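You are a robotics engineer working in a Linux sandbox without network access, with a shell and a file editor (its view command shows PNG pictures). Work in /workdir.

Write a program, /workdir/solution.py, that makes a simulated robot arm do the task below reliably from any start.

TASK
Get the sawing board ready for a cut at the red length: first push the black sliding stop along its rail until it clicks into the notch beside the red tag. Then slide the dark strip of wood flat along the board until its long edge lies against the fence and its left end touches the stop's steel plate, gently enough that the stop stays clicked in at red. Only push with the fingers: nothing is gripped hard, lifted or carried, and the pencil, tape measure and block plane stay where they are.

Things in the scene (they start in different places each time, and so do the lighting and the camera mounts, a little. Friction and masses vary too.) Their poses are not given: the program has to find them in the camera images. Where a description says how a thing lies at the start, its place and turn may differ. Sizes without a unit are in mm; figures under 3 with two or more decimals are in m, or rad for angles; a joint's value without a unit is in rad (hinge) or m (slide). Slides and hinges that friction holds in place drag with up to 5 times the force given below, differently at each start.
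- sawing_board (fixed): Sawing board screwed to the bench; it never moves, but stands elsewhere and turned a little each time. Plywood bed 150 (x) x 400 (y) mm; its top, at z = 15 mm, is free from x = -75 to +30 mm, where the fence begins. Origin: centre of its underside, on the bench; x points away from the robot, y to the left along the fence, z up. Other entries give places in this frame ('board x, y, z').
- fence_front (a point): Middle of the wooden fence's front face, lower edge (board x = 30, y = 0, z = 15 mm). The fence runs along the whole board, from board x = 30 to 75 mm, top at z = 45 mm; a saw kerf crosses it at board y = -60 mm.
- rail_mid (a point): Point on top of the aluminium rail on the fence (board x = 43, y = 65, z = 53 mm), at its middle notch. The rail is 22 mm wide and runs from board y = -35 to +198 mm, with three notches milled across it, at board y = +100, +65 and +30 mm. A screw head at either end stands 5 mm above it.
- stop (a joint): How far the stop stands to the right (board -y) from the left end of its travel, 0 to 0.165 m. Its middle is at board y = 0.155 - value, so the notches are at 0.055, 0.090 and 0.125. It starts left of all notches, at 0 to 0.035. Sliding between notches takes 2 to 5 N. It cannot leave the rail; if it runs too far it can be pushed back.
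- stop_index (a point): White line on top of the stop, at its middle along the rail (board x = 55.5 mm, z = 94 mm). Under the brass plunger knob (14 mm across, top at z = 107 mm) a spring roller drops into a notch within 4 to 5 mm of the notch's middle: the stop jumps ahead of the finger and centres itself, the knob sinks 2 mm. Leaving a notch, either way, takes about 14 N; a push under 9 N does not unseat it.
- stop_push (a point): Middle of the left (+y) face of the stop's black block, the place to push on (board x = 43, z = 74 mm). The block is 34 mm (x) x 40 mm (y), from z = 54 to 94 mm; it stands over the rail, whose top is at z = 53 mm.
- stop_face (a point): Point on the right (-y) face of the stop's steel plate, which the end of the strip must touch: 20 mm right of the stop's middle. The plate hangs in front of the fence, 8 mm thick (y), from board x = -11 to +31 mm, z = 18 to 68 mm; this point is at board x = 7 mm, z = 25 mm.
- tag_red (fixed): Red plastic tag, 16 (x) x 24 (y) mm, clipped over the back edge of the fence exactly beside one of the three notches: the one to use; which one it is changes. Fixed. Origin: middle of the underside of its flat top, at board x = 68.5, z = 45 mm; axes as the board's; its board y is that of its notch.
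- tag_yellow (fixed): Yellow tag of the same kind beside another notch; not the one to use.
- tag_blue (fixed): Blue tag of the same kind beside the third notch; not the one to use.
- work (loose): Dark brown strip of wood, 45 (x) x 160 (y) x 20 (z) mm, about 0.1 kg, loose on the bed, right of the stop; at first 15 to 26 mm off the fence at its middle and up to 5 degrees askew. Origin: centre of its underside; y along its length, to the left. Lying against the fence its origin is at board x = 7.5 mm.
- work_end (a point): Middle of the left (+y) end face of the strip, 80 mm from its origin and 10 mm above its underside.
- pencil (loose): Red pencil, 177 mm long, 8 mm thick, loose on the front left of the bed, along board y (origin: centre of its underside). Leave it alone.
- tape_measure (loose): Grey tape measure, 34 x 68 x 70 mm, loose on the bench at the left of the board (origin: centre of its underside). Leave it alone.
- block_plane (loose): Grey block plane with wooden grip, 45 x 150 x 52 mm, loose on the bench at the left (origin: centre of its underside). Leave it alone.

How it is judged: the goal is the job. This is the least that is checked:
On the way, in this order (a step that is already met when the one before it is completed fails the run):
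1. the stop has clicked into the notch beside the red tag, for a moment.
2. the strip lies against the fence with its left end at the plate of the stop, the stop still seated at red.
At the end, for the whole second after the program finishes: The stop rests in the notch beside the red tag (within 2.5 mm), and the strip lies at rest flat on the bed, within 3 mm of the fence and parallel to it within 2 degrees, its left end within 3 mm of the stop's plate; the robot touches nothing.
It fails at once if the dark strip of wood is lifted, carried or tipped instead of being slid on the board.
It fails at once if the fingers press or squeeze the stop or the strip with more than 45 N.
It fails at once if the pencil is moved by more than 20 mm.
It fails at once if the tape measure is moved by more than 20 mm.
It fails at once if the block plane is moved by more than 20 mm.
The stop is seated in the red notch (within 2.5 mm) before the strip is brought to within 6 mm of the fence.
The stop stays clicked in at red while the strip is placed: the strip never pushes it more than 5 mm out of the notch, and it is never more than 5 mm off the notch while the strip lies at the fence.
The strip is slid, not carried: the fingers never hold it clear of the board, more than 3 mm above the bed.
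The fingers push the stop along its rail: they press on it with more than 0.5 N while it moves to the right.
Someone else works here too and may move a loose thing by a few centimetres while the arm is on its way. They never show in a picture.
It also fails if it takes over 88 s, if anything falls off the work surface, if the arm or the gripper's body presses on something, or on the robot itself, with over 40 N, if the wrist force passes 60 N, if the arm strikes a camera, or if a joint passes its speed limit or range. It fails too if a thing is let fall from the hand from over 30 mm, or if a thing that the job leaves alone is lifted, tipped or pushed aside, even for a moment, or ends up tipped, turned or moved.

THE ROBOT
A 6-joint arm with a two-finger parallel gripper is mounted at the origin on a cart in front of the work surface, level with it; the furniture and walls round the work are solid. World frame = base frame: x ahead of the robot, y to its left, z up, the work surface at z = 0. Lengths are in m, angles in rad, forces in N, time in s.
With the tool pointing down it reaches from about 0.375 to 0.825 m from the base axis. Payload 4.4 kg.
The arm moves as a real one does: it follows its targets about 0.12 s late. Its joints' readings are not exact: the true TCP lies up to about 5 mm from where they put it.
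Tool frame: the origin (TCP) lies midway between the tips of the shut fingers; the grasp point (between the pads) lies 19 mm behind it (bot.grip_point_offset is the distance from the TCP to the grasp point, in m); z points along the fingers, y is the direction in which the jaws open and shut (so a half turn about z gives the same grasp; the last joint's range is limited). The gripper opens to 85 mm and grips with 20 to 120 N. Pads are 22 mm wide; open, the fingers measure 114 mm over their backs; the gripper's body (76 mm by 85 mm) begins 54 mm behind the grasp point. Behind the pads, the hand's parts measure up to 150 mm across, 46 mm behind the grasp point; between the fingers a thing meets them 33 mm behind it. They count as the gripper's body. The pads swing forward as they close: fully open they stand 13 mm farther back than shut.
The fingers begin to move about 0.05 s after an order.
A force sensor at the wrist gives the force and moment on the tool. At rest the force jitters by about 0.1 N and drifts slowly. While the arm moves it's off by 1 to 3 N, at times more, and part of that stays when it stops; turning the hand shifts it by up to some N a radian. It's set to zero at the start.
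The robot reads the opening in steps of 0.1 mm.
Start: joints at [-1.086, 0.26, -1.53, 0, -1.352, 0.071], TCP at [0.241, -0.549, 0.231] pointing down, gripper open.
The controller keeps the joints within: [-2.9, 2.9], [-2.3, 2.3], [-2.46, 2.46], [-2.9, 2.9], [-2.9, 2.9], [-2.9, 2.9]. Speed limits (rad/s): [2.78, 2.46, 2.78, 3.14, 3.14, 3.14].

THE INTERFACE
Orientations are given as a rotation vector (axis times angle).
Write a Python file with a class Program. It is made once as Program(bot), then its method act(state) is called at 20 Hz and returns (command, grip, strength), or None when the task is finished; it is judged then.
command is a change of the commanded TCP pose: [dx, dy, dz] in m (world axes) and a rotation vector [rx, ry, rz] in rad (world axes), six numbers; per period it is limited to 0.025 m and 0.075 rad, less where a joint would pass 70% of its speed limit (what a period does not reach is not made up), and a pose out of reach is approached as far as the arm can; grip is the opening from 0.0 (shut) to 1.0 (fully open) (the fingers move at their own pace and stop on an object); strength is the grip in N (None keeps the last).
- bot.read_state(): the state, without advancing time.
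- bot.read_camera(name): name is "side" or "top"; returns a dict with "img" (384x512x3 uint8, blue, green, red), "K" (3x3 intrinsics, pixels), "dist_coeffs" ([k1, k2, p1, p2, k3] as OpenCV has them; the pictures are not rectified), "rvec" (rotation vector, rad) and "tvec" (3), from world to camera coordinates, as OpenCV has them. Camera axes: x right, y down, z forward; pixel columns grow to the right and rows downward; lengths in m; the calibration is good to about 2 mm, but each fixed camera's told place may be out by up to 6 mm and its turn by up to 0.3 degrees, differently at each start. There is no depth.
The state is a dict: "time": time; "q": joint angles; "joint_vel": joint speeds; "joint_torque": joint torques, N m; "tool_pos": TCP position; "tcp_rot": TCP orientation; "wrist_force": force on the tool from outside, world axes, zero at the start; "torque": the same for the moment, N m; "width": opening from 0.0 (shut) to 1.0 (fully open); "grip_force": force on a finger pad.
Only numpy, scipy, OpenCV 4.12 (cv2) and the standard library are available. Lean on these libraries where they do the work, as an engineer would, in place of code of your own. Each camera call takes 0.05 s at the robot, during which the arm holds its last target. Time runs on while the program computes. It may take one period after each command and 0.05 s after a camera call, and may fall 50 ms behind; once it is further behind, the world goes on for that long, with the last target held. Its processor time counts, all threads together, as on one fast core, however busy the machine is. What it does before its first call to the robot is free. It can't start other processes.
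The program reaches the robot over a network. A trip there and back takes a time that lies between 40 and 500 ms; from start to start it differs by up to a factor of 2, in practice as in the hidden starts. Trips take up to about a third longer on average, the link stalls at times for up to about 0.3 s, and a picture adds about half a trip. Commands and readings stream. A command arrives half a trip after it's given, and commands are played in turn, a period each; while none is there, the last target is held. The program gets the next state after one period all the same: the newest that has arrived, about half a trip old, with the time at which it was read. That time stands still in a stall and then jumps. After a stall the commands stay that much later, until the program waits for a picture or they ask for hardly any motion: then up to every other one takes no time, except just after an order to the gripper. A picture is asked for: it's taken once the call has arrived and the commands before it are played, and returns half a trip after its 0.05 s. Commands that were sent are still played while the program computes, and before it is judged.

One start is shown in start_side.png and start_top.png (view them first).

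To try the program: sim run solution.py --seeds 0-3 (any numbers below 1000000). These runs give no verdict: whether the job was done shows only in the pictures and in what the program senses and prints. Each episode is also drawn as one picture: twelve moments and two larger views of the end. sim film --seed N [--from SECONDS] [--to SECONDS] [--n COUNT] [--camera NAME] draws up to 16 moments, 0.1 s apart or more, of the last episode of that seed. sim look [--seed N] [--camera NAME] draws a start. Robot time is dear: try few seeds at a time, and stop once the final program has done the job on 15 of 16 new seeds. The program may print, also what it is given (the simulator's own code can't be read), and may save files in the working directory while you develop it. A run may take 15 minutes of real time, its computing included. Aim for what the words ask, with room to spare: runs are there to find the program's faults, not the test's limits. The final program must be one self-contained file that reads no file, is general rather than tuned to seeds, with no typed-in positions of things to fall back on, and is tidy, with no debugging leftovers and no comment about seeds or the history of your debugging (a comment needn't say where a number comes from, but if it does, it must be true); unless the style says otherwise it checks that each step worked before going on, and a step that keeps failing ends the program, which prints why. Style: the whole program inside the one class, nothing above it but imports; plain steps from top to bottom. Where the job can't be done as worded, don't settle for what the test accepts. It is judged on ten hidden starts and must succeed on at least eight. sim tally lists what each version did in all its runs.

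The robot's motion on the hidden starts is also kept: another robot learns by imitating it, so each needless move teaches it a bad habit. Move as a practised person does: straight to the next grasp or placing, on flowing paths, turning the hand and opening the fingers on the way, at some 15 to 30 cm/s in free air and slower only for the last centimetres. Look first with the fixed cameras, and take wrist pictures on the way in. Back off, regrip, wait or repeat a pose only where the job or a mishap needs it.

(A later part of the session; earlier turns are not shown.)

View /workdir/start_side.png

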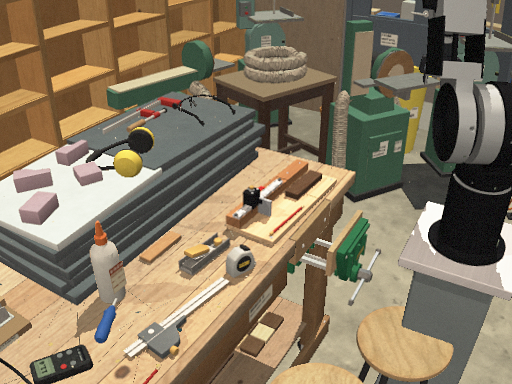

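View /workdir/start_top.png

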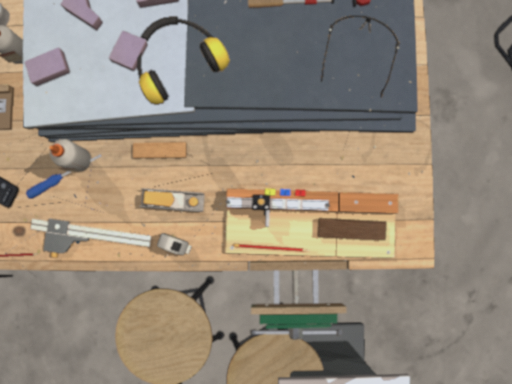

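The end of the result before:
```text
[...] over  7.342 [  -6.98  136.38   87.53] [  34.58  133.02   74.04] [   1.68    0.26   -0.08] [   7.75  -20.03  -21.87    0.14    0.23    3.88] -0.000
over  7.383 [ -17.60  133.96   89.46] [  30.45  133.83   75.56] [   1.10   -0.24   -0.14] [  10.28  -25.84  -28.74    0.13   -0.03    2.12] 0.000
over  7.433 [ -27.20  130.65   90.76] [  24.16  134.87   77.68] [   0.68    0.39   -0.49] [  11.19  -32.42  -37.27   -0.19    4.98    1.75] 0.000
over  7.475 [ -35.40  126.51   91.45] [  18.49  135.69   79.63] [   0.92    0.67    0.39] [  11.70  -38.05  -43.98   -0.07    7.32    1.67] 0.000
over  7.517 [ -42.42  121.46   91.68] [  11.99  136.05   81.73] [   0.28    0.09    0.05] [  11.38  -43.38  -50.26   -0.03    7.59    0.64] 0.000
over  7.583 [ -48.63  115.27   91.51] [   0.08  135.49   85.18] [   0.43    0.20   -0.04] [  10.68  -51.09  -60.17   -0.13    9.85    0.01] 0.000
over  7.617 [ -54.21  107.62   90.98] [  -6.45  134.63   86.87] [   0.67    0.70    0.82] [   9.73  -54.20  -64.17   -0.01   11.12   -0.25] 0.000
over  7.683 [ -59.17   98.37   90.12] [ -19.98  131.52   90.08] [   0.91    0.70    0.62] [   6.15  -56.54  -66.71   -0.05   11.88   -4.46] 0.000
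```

```bash
cd /workdir; python3 - <<'E'
s=open('solution.py').read()
def rep(a,b):
    global s
    assert a in s,a
    s=s.replace(a,b)
rep("STOP_Z = 0.070","STOP_Z = 0.072")
rep("HALF_STOP + 0.0126","HALF_STOP + 0.012")
rep("[(x - 0.02, y - 0.15, 0.17), (x, y + 0.012, 0.16), (x, y + 0.012, z + 0.03), (x, y + 0.008, z), (x, y, z)]","[(x - 0.03, y - 0.15, 0.17), (x, y + 0.012, 0.16), (x, y + 0.01, z + 0.012), (x, y, z)]")
rep("""[here + [-0.01, 0.006, 0.008], here + [-0.07, 0.008, 0.025], (x - 0.01, here[1] - 0.04, 0.09),
                               (x - 0.01, y, 0.06), (x - 0.01, y, z + 0.01), (x - 0.007, y, z), (x, y, z)]""",
"""[here + [0, 0.012, 0.004], here + [-0.06, 0.018, 0.025], (x - 0.015, here[1] - 0.04, 0.09),
                               (x - 0.025, y, 0.055), (x - 0.012, y, z + 0.005), (x, y, z)]""")
rep("""        limit[[0, -1]] =""","""        limit = np.minimum(limit, (max(end_speed, 0.03) + (way[-1] - way) / 0.45) ** 2)
        limit[[0, -1]] =""")
rep("""            elif force < 0.3 * np.median(drags):""","""            elif force < 2.5 and y < seat + 0.0045:""")
rep("here + [-0.03, -0.10, 0.11]","here + [-0.02, -0.09, 0.10]")
rep("""        self.note('end')""","""        self.note('end')
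        self.bot.read_camera("top")""")
open('solution.py','w').write(s)
s=open('dev/wrap.py').read()
s=s.replace("""        s.phase='dev'
        yield from s.glide([s.target+[0,-.01,0],s.target+[-.02,-.05,0],s.target+[-.06,-.10,0]])
        s.bot.read_camera('top'); s.bot.read_camera('side')
""","")
open('dev/wrap.py','w').write(s)
s=open('dev/ends.py').read()
s=s.replace("'stalls'","'| zmin %.1f %.1f leave %.1f'%(min(l[1]['tool_pos'][2] for l in d['log'] if l[0] in('start','touch','stop'))*1e3,min(l[1]['tool_pos'][2] for l in d['log'])*1e3,np.linalg.norm(F[ph=='over'],axis=1)[3:].max()),'stalls'")
open('dev/ends.py','w').write(s)
E
mv logs/* old/; sim run dev/wrap.py --seeds 6-11 | grep -v -e drawn -e printed;  python3 dev/ends.py logs/*.pkl; python3 dev/plot.py $(ls logs/*.pkl | head -3)
```

View /workdir/dev/t.png

View /workdir/dev/a.png

```text
seed 6: ran (18.26 s, 0.07 s of it while the program computed)
  peaks (forces smoothed over 0.04 s; joint_speed as a share of its limit): {'wrist_N': 25.51, 'joint_speed': 0.24}
    17677784 red=65.0 stop=148.4 strip=[-15.8 -95.1 -72.8] t_start=0.0 t_touch=5.0 first=182.7 t_stop=6.0 drag=16.1 click=4.1 shift=2.3 t_clicked=7.8 strip2=[-15.8 -95.1 -72.9] t_over=7.8 t_fence=10.4 fence=-23.6 t_slide=12.0 plate=-72.8 touch=-71.6 t_off=15.2 t_end=16.7
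seed 7: ran (17.34 s, 0.07 s of it while the program computed)
  peaks (forces smoothed over 0.04 s; joint_speed as a share of its limit): {'wrist_N': 21.65, 'joint_speed': 0.22}
    18383515 red=30.0 stop=133.3 strip=[ -6.5 -42.2  18.4] t_start=0.0 t_touch=4.8 first=166.1 t_stop=6.0 drag=13.8 click=3.9 shift=0.8 t_clicked=8.0 strip2=[ -8.5 -72.2  -0. ] t_over=8.0 t_fence=10.4 fence=-24.9 t_slide=12.0 plate=-109.2 touch=-108.2 t_off=14.2 t_end=15.7
seed 8: ran (18.19 s, 0.08 s of it while the program computed)
  peaks (forces smoothed over 0.04 s; joint_speed as a share of its limit): {'wrist_N': 25.12, 'joint_speed': 0.23}
    20527894 red=65.0 stop=134.4 strip=[-11.2 -97.4 -65.5] t_start=0.0 t_touch=4.8 first=169.8 t_stop=5.9 drag=15.8 click=2.8 shift=3.5 t_clicked=7.5 strip2=[-11.2 -97.4 -64.7] t_over=7.5 t_fence=10.1 fence=-20.4 t_slide=12.2 plate=-71.6 touch=-71.0 t_off=15.1 t_end=16.6
seed 9: ran (16.97 s, 0.07 s of it while the program computed)
  peaks (forces smoothed over 0.04 s; joint_speed as a share of its limit): {'wrist_N': 18.68, 'joint_speed': 0.24}
    21120126 red=100.0 stop=130.5 strip=[-24.1 -94.9  53. ] t_start=0.0 t_touch=4.7 first=161.7 t_stop=5.9 drag=13.0 click=3.3 shift=-0.7 t_clicked=6.8 strip2=[-24.1 -94.9  53.9] t_over=6.8 t_fence=9.5 fence=-28.1 t_slide=10.6 plate=-40.8 touch=-40.5 t_off=13.8 t_end=15.3
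seed 10: ran (18.49 s, 0.07 s of it while the program computed)
  peaks (forces smoothed over 0.04 s; joint_speed as a share of its limit): {'wrist_N': 24.79, 'joint_speed': 0.25}
    19553127 red=65.0 stop=149.6 strip=[ -29.8 -103.3  -39.6] t_start=0.0 t_touch=4.7 first=181.1 t_stop=6.0 drag=16.1 click=2.3 shift=-0.5 t_clicked=8.0 strip2=[ -29.8 -103.3  -39.6] t_over=8.0 t_fence=10.6 fence=-21.1 t_slide=12.7 plate=-75.5 touch=-75.8 t_off=15.3 t_end=16.8
seed 11: ran (18.83 s, 0.07 s of it while the program computed)
  peaks (forces smoothed over 0.04 s; joint_speed as a share of its limit): {'wrist_N': 25.96, 'joint_speed': 0.26}
    19644719 red=30.0 stop=126.5 strip=[ -40.4 -107.7   15.3] t_start=0.0 t_touch=4.5 first=161.3 t_stop=5.6 drag=16.5 click=3.0 shift=2.8 t_clicked=7.6 strip2=[ -40.2 -107.5   11.8] t_over=7.6 t_fence=10.1 fence=-14.4 t_slide=13.1 plate=-107.2 touch=-106.1 t_off=15.8 t_end=17.3
6 run
17677784 stop err 0.5 fence gap -0.0 plate gap -0.4 turn 0.00 | peak fence 12.2 plate 5.8 z -1.1 5.3 | zmin 69.0 10.1 leave 2.8 stalls [0.51, 0.25, 0.33, 0.16, 0.23]
18383515 stop err 0.5 fence gap -1.6 plate gap -9.4 turn -0.35 | peak fence 15.2 plate 7.1 z -1.6 13.4 | zmin 69.2 10.8 leave 1.8 stalls [0.59, 0.17, 0.37, 0.29]
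19553127 stop err 0.2 fence gap -1.5 plate gap 5.1 turn -0.56 | peak fence 13.8 plate 7.3 z -1.2 11.2 | zmin 69.1 9.9 leave 2.6 stalls [0.56, 0.16, 0.28, 0.31, 0.18]
19644719 stop err 1.1 fence gap -1.0 plate gap -8.4 turn -0.78 | peak fence 12.8 plate 5.2 z -0.8 11.3 | zmin 69.4 10.7 leave 2.2 stalls [0.46, 0.23, 0.33, 0.22]
20527894 stop err 0.4 fence gap -2.6 plate gap -9.8 turn -1.05 | peak fence 16.3 plate 6.2 z -1.1 13.6 | zmin 69.0 10.3 leave 2.5 stalls [0.48, 0.24, 0.31, 0.23]
21120126 stop err 0.4 fence gap -1.2 plate gap -31.5 turn -0.96 | peak fence 15.7 plate 7.6 z -1.7 11.4 | zmin 69.3 10.0 leave 2.2 stalls [0.55, 0.33]
```

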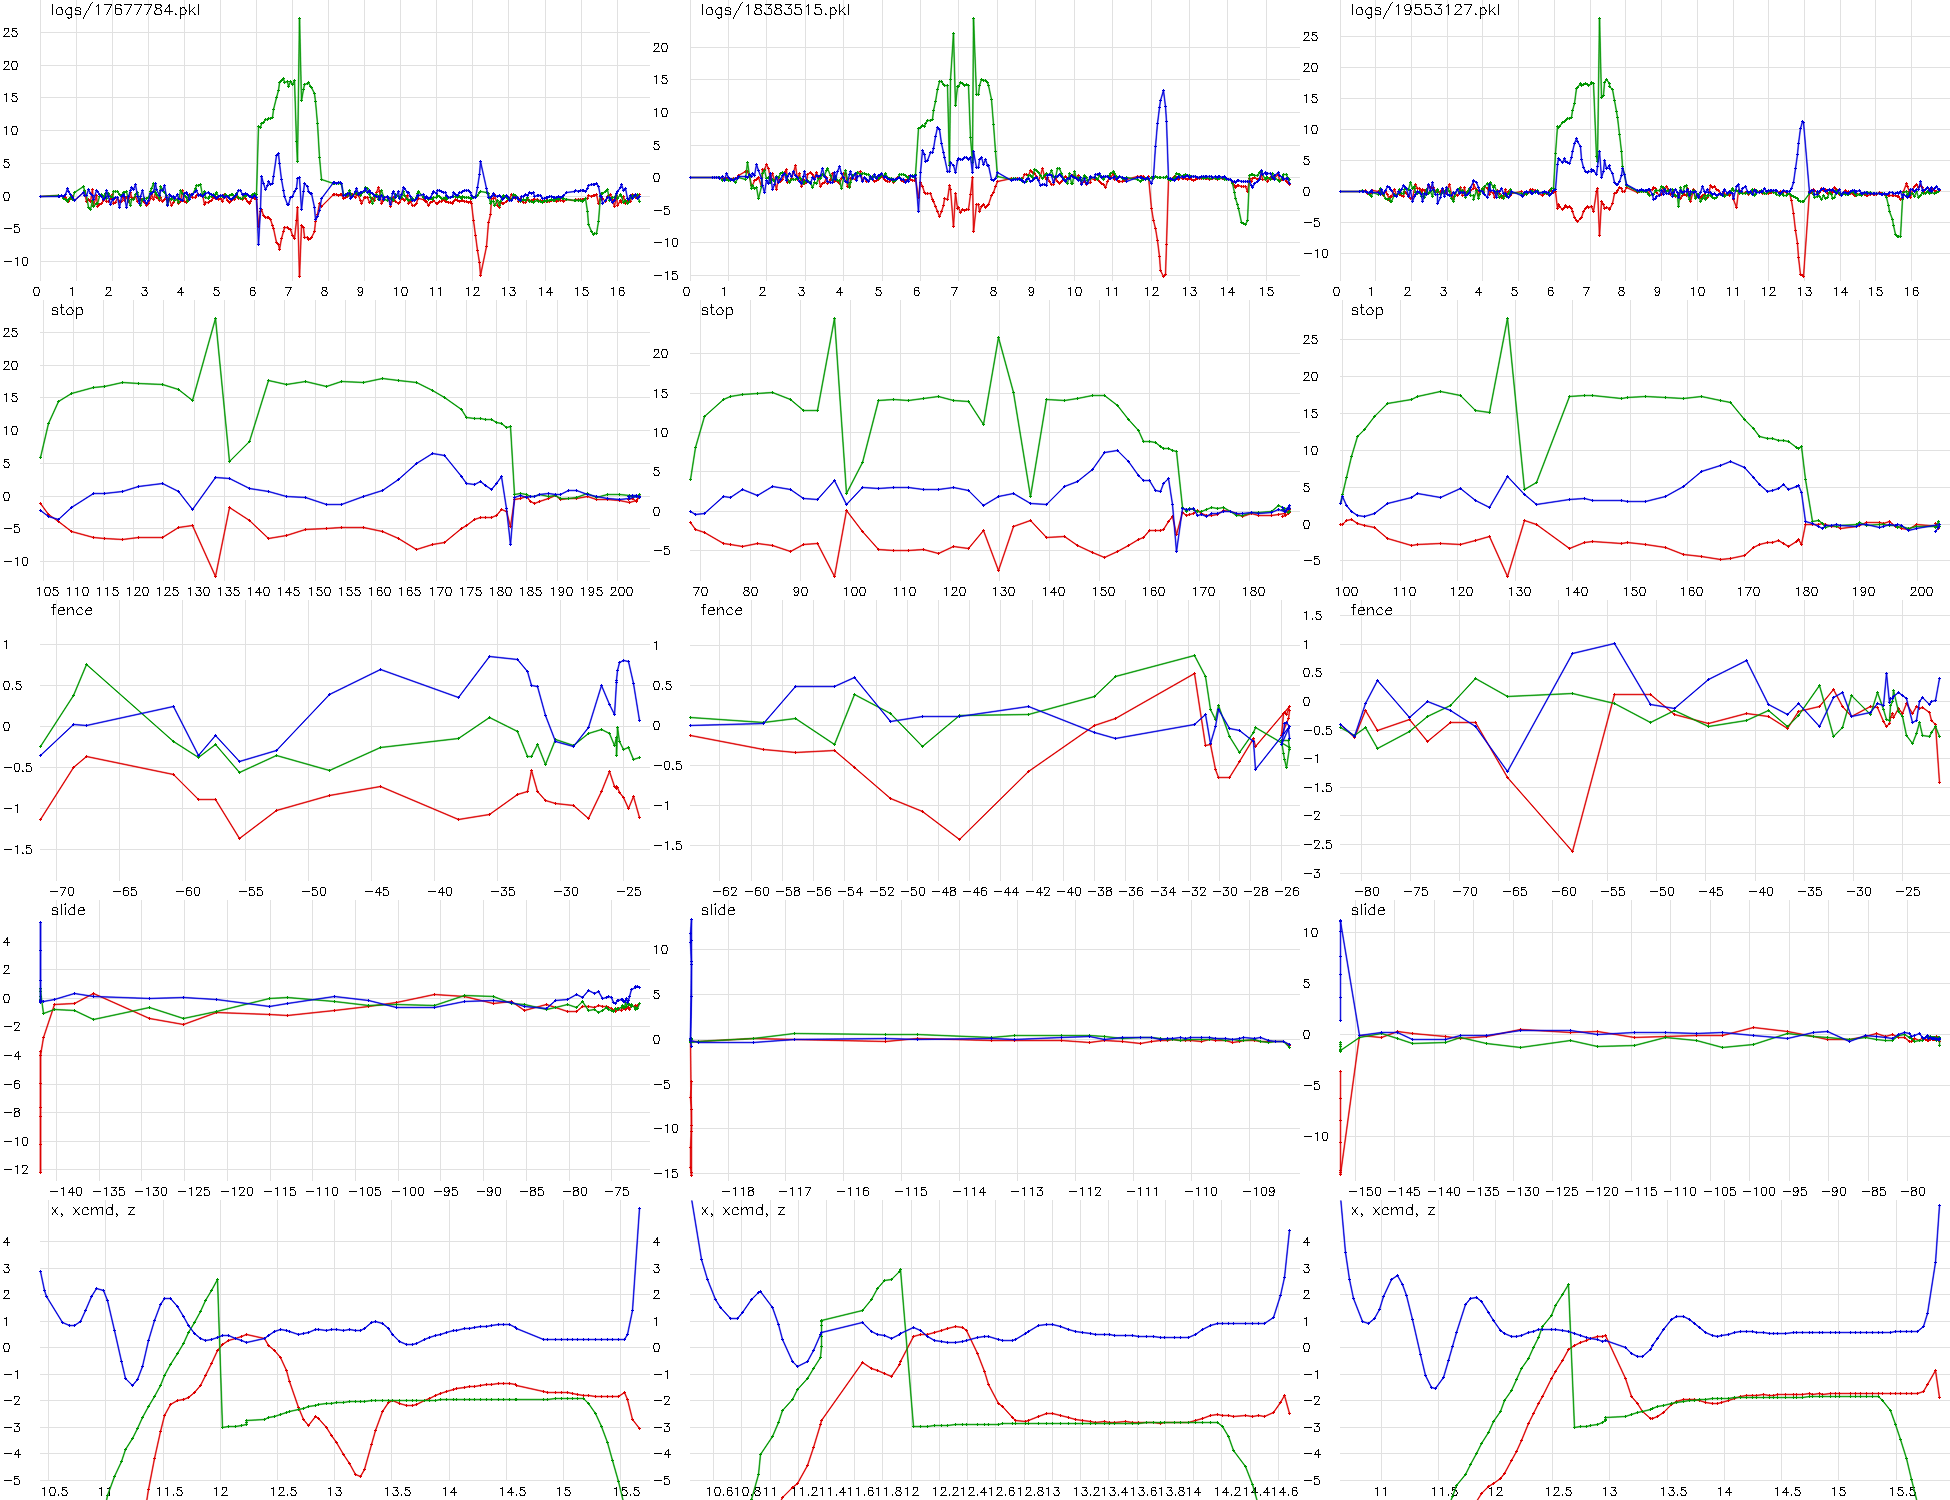

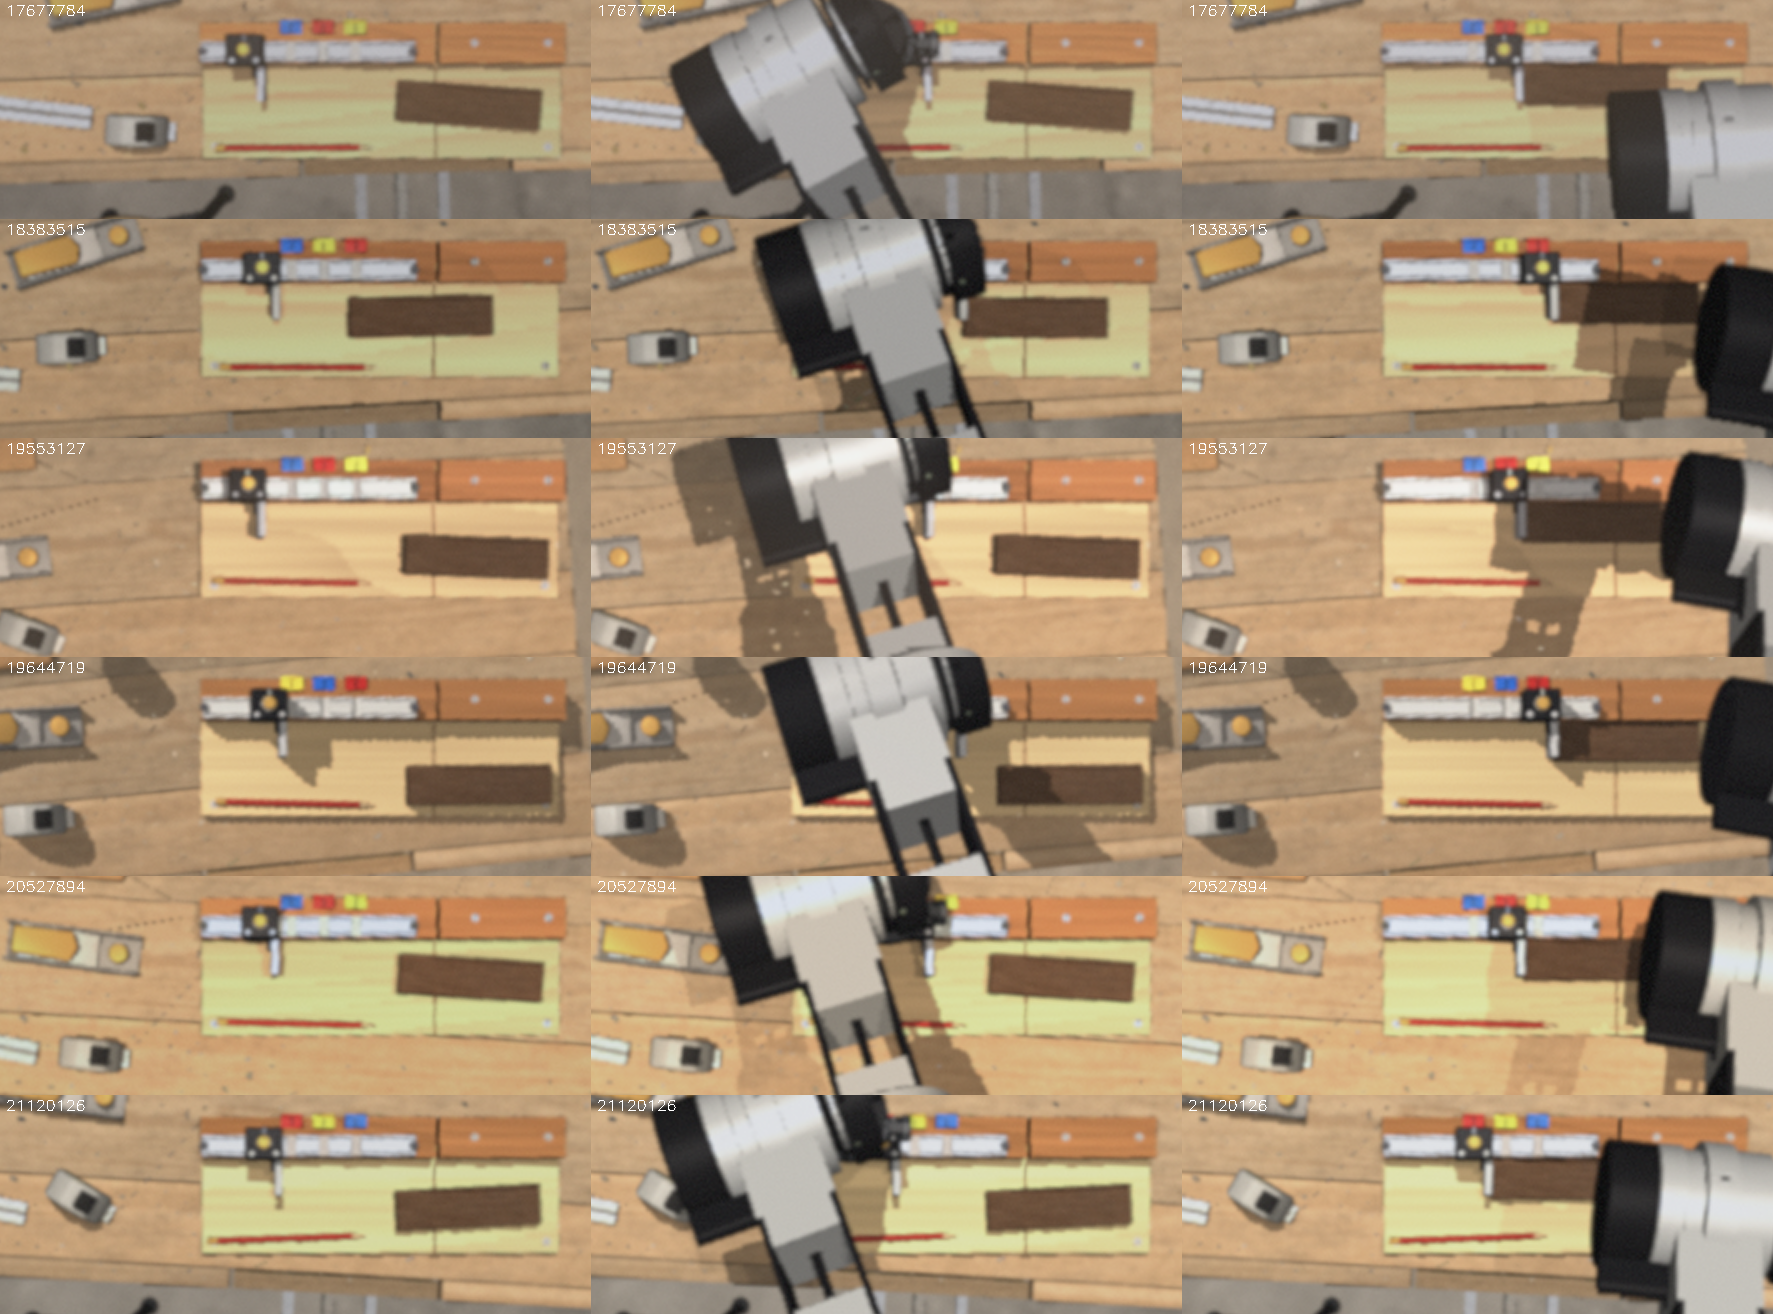

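```bash
cd /workdir; for a in "6 8.0 10.4" "7 8.2 10.4" "8 7.7 10.1" "9 7.0 9.5" "10 8.2 10.6" "11 7.8 10.1" "2 8.0 10.3" "3 7.6 9.9" "4 6.8 9.3" "5 7.4 9.8"; do set -- $a; sim film --seed $1 --from $2 --to $3 --n 2 --camera side; done; ls -t pics | head -3; python3 -c "
import cv2,glob,os
f=sorted(glob.glob('pics/*'),key=os.path.getmtime)[-10:]
print([cv2.imread(x).shape for x in f][0])"
```

```text
picture: /workdir/pics/part_0_6.png
picture: /workdir/pics/part_1_7.png
picture: /workdir/pics/part_2_8.png
picture: /workdir/pics/part_3_9.png
picture: /workdir/pics/part_4_10.png
picture: /workdir/pics/part_5_11.png
picture: /workdir/pics/part_6_2.png
picture: /workdir/pics/part_7_3.png
picture: /workdir/pics/part_8_4.png
picture: /workdir/pics/part_9_5.png
part_9_5.png
part_8_4.png
part_7_3.png
(450, 1200, 3)
```

```bash
cd /workdir; python3 -c "
import cv2,glob,os,numpy as np
f=sorted(glob.glob('pics/part*'))
T=[]
for x in f:
    i=cv2.imread(x); T.append(cv2.resize(np.hstack([i[150:310,220:420],i[150:310,820:1020]]),None,fx=2.2,fy=2.2,interpolation=cv2.INTER_CUBIC))
cv2.imwrite('dev/a.png',np.vstack([np.hstack(T[i:i+2]) for i in range(0,10,2)]))"
```

View /workdir/dev/a.png

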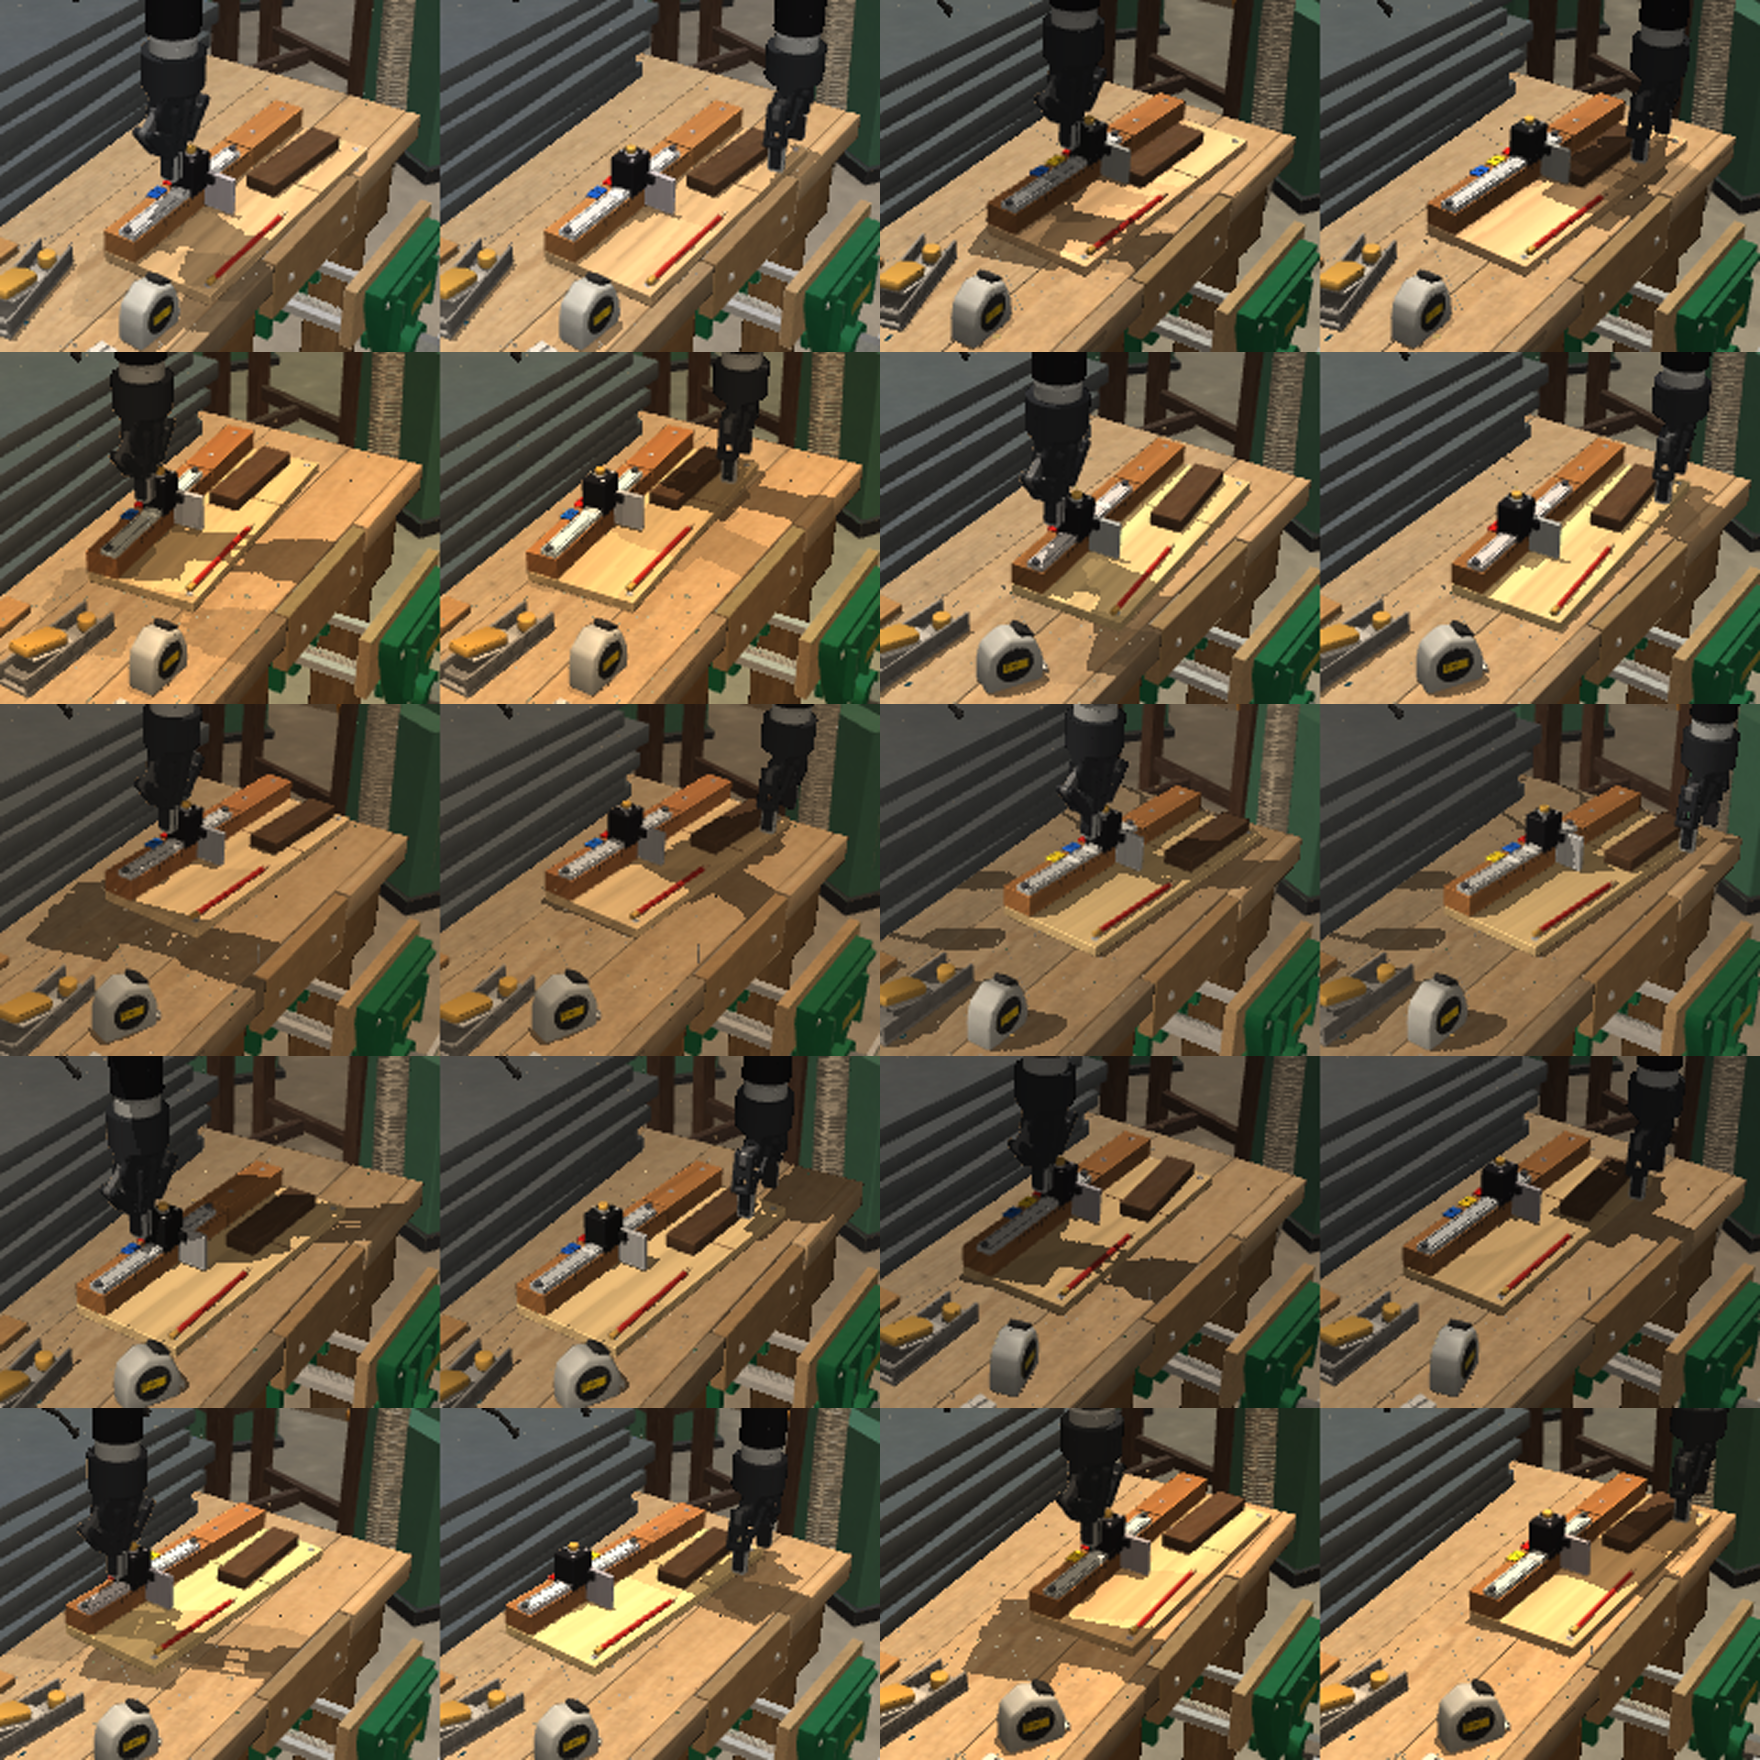

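```bash
cd /workdir; mv logs/* old/; cat > solution.py <<'E'
import cv2
import numpy as np
from scipy.interpolate import BSpline
from scipy.ndimage import gaussian_filter1d, map_coordinates, uniform_filter1d
from scipy.optimize import least_squares, minimize
from scipy.spatial.transform import Rotation


class Program:
    """Clicks the stop in at red, then slides the strip to the fence and up to the stop.

    Places are in the board's frame, in m; a pose is (x, y, turn). The top camera places
    the board to about a centimetre, and touch takes out the rest of the error.
    """

    PERIOD = 0.05
    TRIES = 3
    NOTCHES = np.array([0.100, 0.065, 0.030])
    RAIL_X, FENCE_X = 0.043, 0.030
    HALF_STOP, HALF_WIDTH, HALF_LENGTH = 0.020, 0.0225, 0.080

    # The stop is pushed with the back of the shut fingers, the TCP this far from its middle.
    STOP_Z = 0.072
    STOP_REACH = HALF_STOP + 0.012

    # The strip is pushed with the open hand turned a little round its near right corner: the
    # left finger meets the middle of the long edge and the right finger meets the end.
    # The reaches run from the strip's centre to the TCP.
    STRIP_Z = 0.0115
    STRIP_YAW = np.radians(10)
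    EDGE_REACH = HALF_WIDTH + 0.011 * np.cos(STRIP_YAW) - 0.0425 * np.sin(STRIP_YAW)
    END_REACH = HALF_LENGTH + 0.011 * np.sin(STRIP_YAW) - 0.0425 * np.cos(STRIP_YAW)

    def __init__(self, bot):
        self.bot = bot
        self.grip = 1.0
        self.speed = 0.0
        self.shift = 0.0  # the arm's y less the camera's y, for the same place
        self.steps = self.job()

    def act(self, state):
        self.state = state
        try:
            return next(self.steps), self.grip, 40.0
        except StopIteration:
            return None
        except RuntimeError as reason:
            print("Gave up:", reason)
            return None

    # ---- The job ----

    def job(self):
        # 1. Find the board, the red notch and the stop.
        cam = self.bot.read_camera("top")
        self.board, red = self.find_board(cam)
        stop = self.find_stop(cam)
        self.target = self.tool()
        across = Rotation.from_rotvec(self.state["tcp_rot"]).apply([1, 0, 0])
        self.yaw = np.arctan2(across[1], across[0]) - self.board[2]

        # 2. Push the stop until it clicks in. If no click is felt, look where it stands.
        for _ in range(self.TRIES):
            side = np.sign(stop - red)
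            yield from self.reach_stop(stop, side)
            if (yield from self.click_stop(stop, red, side)):
                break
            yield from self.withdraw(side, red)
            stop = self.find_stop(self.bot.read_camera("top"))
            if abs(stop - red) < 0.002:
                break
        else:
            raise RuntimeError("the stop does not click in at red")

        # 3. Slide the strip to the fence and the plate, from where it lies now, and check it.
        home = np.array([self.FENCE_X - self.HALF_WIDTH, red - self.HALF_STOP - self.HALF_LENGTH, 0.0])
        strip = self.find_strip(self.bot.read_camera("top"))
        for _ in range(self.TRIES):
            if strip[1] > home[1] + 0.006:
                raise RuntimeError("the stop's plate stands between the strip and the fence")
            yield from self.reach_strip(strip, side)
            felt = yield from self.slide_strip(home)
            yield from self.withdraw(-1, red)
            cam = self.bot.read_camera("top")
            strip = self.find_strip(cam)
            if abs(self.find_stop(cam) - red) > 0.0025:
                raise RuntimeError("the stop has left the red notch")
            if felt and np.all(abs(strip - home) < [0.003, 0.004, np.radians(2)]):
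                print("Done: the stop is in at red and the strip lies against fence and plate.")
                return
        raise RuntimeError("the strip does not come to lie against fence and plate")

    def reach_stop(self, stop, side):
        """Shut the fingers and bring them down beside the stop: left of it for side +1, right for -1."""
        x, y, z = self.RAIL_X, stop + self.shift + side * (self.STOP_REACH + 0.016), self.STOP_Z
        corners = [(x - 0.03, y - 0.15, 0.17), (x, y + side * 0.012, 0.16), (x, y + side * 0.01, z + 0.012), (x, y, z)]
        yield from self.glide(corners, yaw=0.0, grip=0.0, end_speed=0.02)

    def click_stop(self, stop, red, side):
        """Push the stop to the red notch; return whether it jumped ahead of the fingers there."""
        face = stop + side * self.STOP_REACH
        touch = yield from self.feel(1, -side, face + self.shift, doubt=0.016, creep=0.02, lead=0.011, press=2.5)
        if touch is None:
            return False
        self.shift = touch - face
        seat = touch + red - stop
        while True:
            to_go, push = side * (self.tool()[1] - seat), side * (self.force()[1] - self.free_force[1])
            if to_go < 0.0045 and push < 2.5:
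                self.speed = 0.0
                return True
            if to_go < -0.003 or push > 38:
                self.speed = 0.0
                return False
            run = max(side * (self.target[1] - seat) - 0.002, 0)
            self.speed = min(0.055, self.speed + 0.01, 0.002 + run / 0.2)
            yield self.step_to(self.target - [0, side * self.speed * self.PERIOD, 0])

    def reach_strip(self, strip, side):
        """Open the hand on the way and land it just clear of the strip's near right corner."""
        askew = abs(strip[2])
        x = strip[0] - self.EDGE_REACH - 0.019 - 0.02 * askew
        y = strip[1] + self.shift - self.END_REACH - 0.007 - self.HALF_WIDTH * askew
        here, z = self.target, self.STRIP_Z
        corners = [(x - 0.022, y, 0.055), (x - 0.011, y, z + 0.005), (x, y, z)]
        if here[0] > 0:  # still beside the stop: go round the front of it
            corners[:0] = [here + [0, side * 0.012, 0.004], here + [-0.06, side * 0.018, 0.025], (x - 0.015, here[1] - 0.04, 0.09)]
        yield from self.glide(corners, yaw=self.STRIP_YAW, grip=1.0, grip_from=0.3, end_speed=0.03)

    def slide_strip(self, home):
        """Push the strip to the fence, then along it to the plate; return whether both were felt."""
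        fence = yield from self.feel(0, 1, home[0] - self.EDGE_REACH, doubt=0.011, creep=0.008, lead=0.0035, press=2.5)
        if fence is None:
            return False
        # The left finger eases off; the right one leans towards the fence to keep the strip on it.
        self.speed = 0.0
        yield self.step_to([fence - 0.003, *self.target[1:]])
        plate = yield from self.feel(1, 1, home[1] + self.shift - self.END_REACH,
                                     doubt=0.0012, creep=0.002, lead=0.0011, press=1.3, lean=0.015)
        if plate is None:
            return False
        yield self.step_to([self.target[0], plate - 0.002, self.target[2]])
        return True

    def withdraw(self, side, red):
        """Leave to this side, then go up and to the right, out of the top camera's way."""
        self.speed = 0.0
        here = self.target
        yield from self.glide([here + [-0.002, side * 0.01, 0], here + [-0.01, side * 0.015, 0.05],
                               (-0.05, here[1] - 0.02, here[2] + 0.08), (-0.07, red - 0.29, 0.11)])

    # ---- Moving and feeling ----

    def feel(self, axis, sign, expected, doubt, creep, lead, press, lean=0.0):
        """Advance along an axis until the force rises by `press`; return where, or None if not as expected.

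        From `doubt` before the expected place the hand only creeps, and its target stays within
        `lead` of where it was last read, which bounds the force however late the readings are.
        """
        way = sign * np.eye(3)[axis] + [lean, 0, 0]
        near = sign * expected - doubt
        forces, places = [], []
        while True:
            forces.append(self.force())
            places.append(sign * self.tool()[axis])
            self.free_force = np.median(forces[-20:], axis=0)
            rise = sign * (self.free_force - forces[-1])[axis]
            if rise > (press if places[-1] > near else 6.0):
                touch = (places[-1] + places[-2]) / 2
                return sign * touch if touch > near - 0.006 else None
            if places[-1] > near + 2 * doubt + 0.006:
                return None
            at = sign * self.target[axis]
            room = max(max(places[-1], near) + lead - at, 0.00003)
            self.speed = min(0.08, self.speed + 0.012, creep + max(near - at, 0) / 0.33)
            yield self.step_to(self.target + way * min(self.speed * self.PERIOD, room))

    def glide(self, corners, yaw=None, grip=None, grip_from=0.0, end_speed=0.0):
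        """Follow a smooth curve that rounds off the corners, turning the hand and setting the fingers on the way."""
        corners = np.vstack([self.target, corners])
        knots = np.r_[0, 0, 0, np.linspace(0, 1, len(corners) - 2), 1, 1, 1]
        curve, u = BSpline(knots, corners, 3), np.linspace(0, 1, 300)
        way = np.r_[0, np.linalg.norm(np.diff(curve(u), axis=0), axis=1).cumsum()]
        bend = np.linalg.norm(np.cross(curve(u, 1), curve(u, 2)), axis=1) / np.linalg.norm(curve(u, 1), axis=1) ** 3

        # Slow down for bends, and brake softly at the end, or the arm overshoots.
        limit = np.minimum(np.sqrt(0.6 / (bend + 1e-6)), 0.03 + (way[-1] - way) / 0.45).clip(max=0.28)
        limit[[0, -1]] = self.speed, end_speed
        speed = np.sqrt((limit ** 2 + 2 * 0.45 * abs(way[:, None] - way)).min(1))
        times = np.r_[0, (2 * np.diff(way) / (speed[1:] + speed[:-1])).cumsum()]

        start_yaw, turn = self.yaw, 0.0 if yaw is None else yaw - self.yaw
        for share in np.linspace(0, 1, int(times[-1] / self.PERIOD) + 2)[1:]:
            if grip is not None and share >= grip_from:
                self.grip = grip
            turned = (1 - np.cos(np.pi * min(share / 0.8, 1))) / 2
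            yield self.step_to(curve(np.interp(share * times[-1], times, u)), start_yaw + turned * turn)
        self.speed = end_speed

    def step_to(self, place, yaw=None):
        """The command that brings the arm's target to this place and yaw."""
        turn = 0.0 if yaw is None else yaw - self.yaw
        move = self.moved((0, 0, self.board[2]), place - self.target)
        self.target, self.yaw = np.array(place), self.yaw + turn
        return np.r_[move, 0, 0, turn]

    def tool(self):
        return self.on_board(self.state["tool_pos"])

    def force(self):
        return self.moved((0, 0, -self.board[2]), self.state["wrist_force"])

    def on_board(self, point):
        return self.moved((0, 0, -self.board[2]), point - np.r_[self.board[:2], 0])

    @staticmethod
    def moved(pose, points):
        """Points turned about z and shifted by a pose."""
        c, s = np.cos(pose[2]), np.sin(pose[2])
        return np.asarray(points) @ np.array([[c, s, 0], [-s, c, 0], [0, 0, 1]]) + [pose[0], pose[1], 0]

    # ---- Seeing ----

    def plan_view(self, cam, pose, xs, ys, z):
        """Log blue, green and red on a level grid; differences between them hardly change in a shadow."""
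        grid = self.moved(pose, np.stack(np.broadcast_arrays(xs[:, None], ys[None, :], z), -1))
        pixels = cv2.projectPoints(grid.reshape(-1, 3), cam["rvec"], cam["tvec"], cam["K"], cam["dist_coeffs"])[0]
        pixels = pixels.reshape(len(xs), len(ys), 2).astype(np.float32)
        view = cv2.remap(cam["img"].astype(np.float32), pixels, None, cv2.INTER_LINEAR, borderMode=cv2.BORDER_REPLICATE)
        return np.log(view + 8)

    def find_board(self, cam):
        """The board's pose in the world, and the y of the red notch."""
        # Search the arm's reach for the orange fence with the grey rail on it.
        cell = 0.003
        xs, ys = np.arange(0.35, 0.85, cell), np.arange(-0.45, 0.55, cell)
        view = self.plan_view(cam, (0, 0, 0), xs, ys, 0.049)
        warmth = np.clip(view[..., 2] - view[..., 0], -0.1, 1.1)
        u, v = np.meshgrid(np.arange(-20, 21) * cell, np.arange(-72, 73) * cell, indexing="ij")
        matches = []
        for turn in np.radians(np.arange(-16, 17, 2)):
            x, y = 0.0525 + u * np.cos(turn) + v * np.sin(turn), v * np.cos(turn) - u * np.sin(turn)
            model = ((abs(x - 0.0525) < 0.0225) & (abs(y) < 0.2)).astype(np.float32)
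            model[(abs(x - self.RAIL_X) < 0.011) & (y > -0.035) & (y < 0.198)] = -1
            _, score, _, (j, i) = cv2.minMaxLoc(cv2.matchTemplate(warmth, model, cv2.TM_CCOEFF_NORMED))
            matches.append((score, xs[i + 20], ys[j + 72], turn))
        score, *middle = max(matches)
        if score < 0.45:
            raise RuntimeError("the board is not to be seen")
        pose = np.r_[self.moved(middle, [-0.0525, 0, 0])[:2], middle[2]]

        # The fence's back edge, away from the kerf and the tags, gives x and the turn.
        xs, ys = np.arange(0.066, 0.084, 0.0002), np.r_[-0.19:-0.07:0.004, -0.05:0.01:0.004, 0.12:0.195:0.004]
        for _ in range(2):
            view = self.plan_view(cam, pose, xs, ys, 0.045)
            edge = xs[gaussian_filter1d(view[..., 2] - view[..., 1], 8, axis=0, order=1, mode="nearest").argmin(0)]
            shift, turn = least_squares(lambda a: 0.075 + a[0] - a[1] * ys - edge, [0, 0], loss="soft_l1", f_scale=3e-4).x
            pose = np.r_[self.moved(pose, [shift, -0.075 * turn, 0])[:2], pose[2] + turn]

        # The red and the blue tag give y.
        xs, ys = np.arange(0.065, 0.0731, 0.002), np.arange(0.0, 0.1301, 0.0005)
        blue, green, red = self.plan_view(cam, pose, xs, ys, 0.047).mean(0).T
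        tags = []
        for tint in (red - green, blue - red):
            close = abs(ys - ys[uniform_filter1d(tint, 40).argmax()]) < 0.016
            tags.append(np.average(ys, weights=close * np.maximum(tint - (tint.max() + np.median(tint)) / 2, 0)))
        notches = self.NOTCHES[abs(self.NOTCHES[:, None] - tags).argmin(0)]
        if notches[0] == notches[1] or np.ptp(tags - notches) > 0.006:
            raise RuntimeError("the tags are not to be made out")
        pose[:2] = self.moved(pose, [0, np.mean(tags - notches), 0])[:2]
        return pose, notches[0]

    def find_stop(self, cam):
        """The y of the stop's middle: the brass knob on the black block."""
        xs, ys = np.arange(0.028, 0.0581, 0.001), np.arange(-0.03, 0.19, 0.001)
        view = self.plan_view(cam, self.board, xs, ys, 0.094)
        block = ys[uniform_filter1d(np.percentile(view[..., 2], 20, axis=0), 40).argmin()]
        xs, ys = np.arange(0.033, 0.0531, 0.001), block + np.arange(-0.013, 0.0131, 0.001)
        view = np.exp(self.plan_view(cam, self.board, xs, ys, 0.105))
        brass = view[..., 2] - view[..., 0]
        if brass.max() < 25:
            raise RuntimeError("the stop is not to be seen")
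        return np.average(ys, weights=np.maximum(brass - brass.max() / 2, 0).sum(0))

    def find_strip(self, cam):
        """The strip's pose: where its outline best fits dark-to-light edges."""
        cell = 0.002
        xs, ys = np.arange(-0.11, 0.046, cell), np.arange(-0.26, 0.14, cell)
        slope = np.dstack(np.gradient(self.plan_view(cam, self.board, xs, ys, 0.035)[..., 1]))
        slope /= np.hypot(np.linalg.norm(slope, axis=2, keepdims=True), 0.08)
        eye = self.on_board(-cv2.Rodrigues(cam["rvec"])[0].T @ cam["tvec"])
        rim = np.array([(s * self.HALF_WIDTH, t, 0, s, 0, 0) for s in (-1, 1) for t in np.linspace(-0.076, 0.076, 60)]
                       + [(t, s * self.HALF_LENGTH, 0, 0, s, 0) for s in (-1, 1) for t in np.linspace(-0.019, 0.019, 25)])

        def outline(pose, rim):
            """Grid places and normals of the outline; a face turned to the camera shows its lower edge."""
            points, normals = self.moved(pose, rim[:, :3])[:, :2], self.moved((0, 0, pose[2]), rim[:, 3:])[:, :2]
            sight = eye[:2] - points
            points += ((sight * normals).sum(1, keepdims=True) > 0) * sight * 0.02 / (eye[2] - 0.015)
            return (points - [xs[0], ys[0]]) / cell, normals

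        def misfit(pose, rim):
            at, normals = outline(pose, rim)
            return -sum(map_coordinates(slope[..., k], at.T, order=1) * normals[:, k] for k in (0, 1)).mean()

        middle, matches = np.array([xs.mean(), ys.mean()]), []
        for turn in np.radians(np.arange(-25, 26, 2.5)):
            at, normals = outline((*middle, turn), rim)
            at = np.rint(at).astype(int)
            model = np.zeros((*(np.ptp(at, axis=0) + 1), 2), np.float32)
            np.add.at(model, tuple((at - at.min(0)).T), normals)
            _, score, _, (j, i) = cv2.minMaxLoc(cv2.matchTemplate(slope, model, cv2.TM_CCORR))
            matches.append((score / len(rim), *(middle + ([i, j] - at.min(0)) * cell), turn))
        score, *rough = max(matches)
        if score < 0.4:
            raise RuntimeError("the strip is not to be seen")

        # Refine on the near edge and the right end, which neither fence nor plate can hide.
        simplex = rough + np.vstack([np.zeros(3), np.diag([0.001, 0.001, 0.02])])
        return minimize(misfit, rough, (rim[rim[:, 3:].min(1) < 0],), "Nelder-Mead",
                        options=dict(initial_simplex=simplex, xatol=2e-4, fatol=1e-3)).x
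E
cat > dev/st.py <<'E'
import sys,time; sys.path[:0]=['dev','.']
from p0 import *
from vis import Vision
import solution
V=Vision(); P=solution.Program(None)
cams=[pickle.load(open(f,'rb'))['top'] for f in sorted(glob.glob('data/g*.pkl'))]
cams+=[dict(cams[4],img=cv2.imread(f)) for f in sorted(glob.glob('looks/*.png'))]
D=[]
for n,c in enumerate(cams):
    q,r=P.find_board(c); q0,r0=V.find_board(c); assert r==r0
    P.board=V.board=q; t=time.time(); s=P.find_strip(c); t=time.time()-t; s0=V.find_strip(c); P.find_stop(c)
    D.append(np.r_[(s-s0)*[1e3,1e3,57.3],np.degrees(q[2]-q0[2])])
D=np.array(D); np.set_printoptions(precision=2); print(t,D.mean(0),D.std(0),D.min(0),D.max(0)); print([(i+88,D[i]) for i in np.where(abs(D[:,:2]).max(1)>2)[0]])
for f in sorted(glob.glob('old/*.pkl')):
    d=pickle.load(open(f,'rb'))
    if 'notes' not in d: continue
    P.board=d['board']; red=d['notes']['red']; tops=[p[2] for p in d['pics'] if p[1]=='top']
    print(f,[(P.find_strip(c)-o)*[1e3,1e3,57.3] for c,o in ((tops[1],d['notes']['strip2']),(tops[-1],[.0075,red-.1,0]))])
E
python3 dev/st.py
```

```text
0.04218864440917969 [ 0.53  0.66 -0.01 -0.  ] [0.75 0.82 0.3  0.01] [-2.63 -2.85 -0.89 -0.02] [1.68 2.32 0.89 0.02]
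[(np.int64(99), array([ 1.45, -2.85, -0.01,  0.  ])), (np.int64(131), array([-2.63,  2.32,  0.73, -0.01])), (np.int64(146), array([-2.43,  1.03,  0.74, -0.  ]))]
old/17677784.pkl [array([ 0.11,  1.15, -0.27]), array([-3.43,  4.22, -3.42])]
old/18383515.pkl [array([ 1.08,  4.18, -0.01]), array([1.77, 4.02, 1.22])]
old/19553127.pkl [array([1.11, 0.69, 0.01]), array([ 2.09, -4.98, -0.13])]
old/19644719.pkl [array([ 0.78,  1.46, -0.67]), array([1.83, 4.  , 0.01])]
old/20527894.pkl [array([1.11, 0.52, 0.02]), array([ 2.29, 10.  ,  0.  ])]
old/20679701.pkl [array([ 0.78,  1.06, -0.3 ]), array([ 1.81,  2.  , -0.01])]
old/20850262.pkl [array([ 1.09,  0.7 , -0.11]), array([ 1.3,  3. , -0. ])]
old/20988904.pkl [array([0.46, 1.42, 0.08]), array([ 2.23,  2.01, -0.04])]
old/21120126.pkl [array([0.15, 1.72, 0.06]), array([ 0.36, 29.92, -1.2 ])]
old/21741774.pkl [array([ 1.45, -2.83, -0.  ]), array([ 1.7 , -4.99, -0.12])]
```

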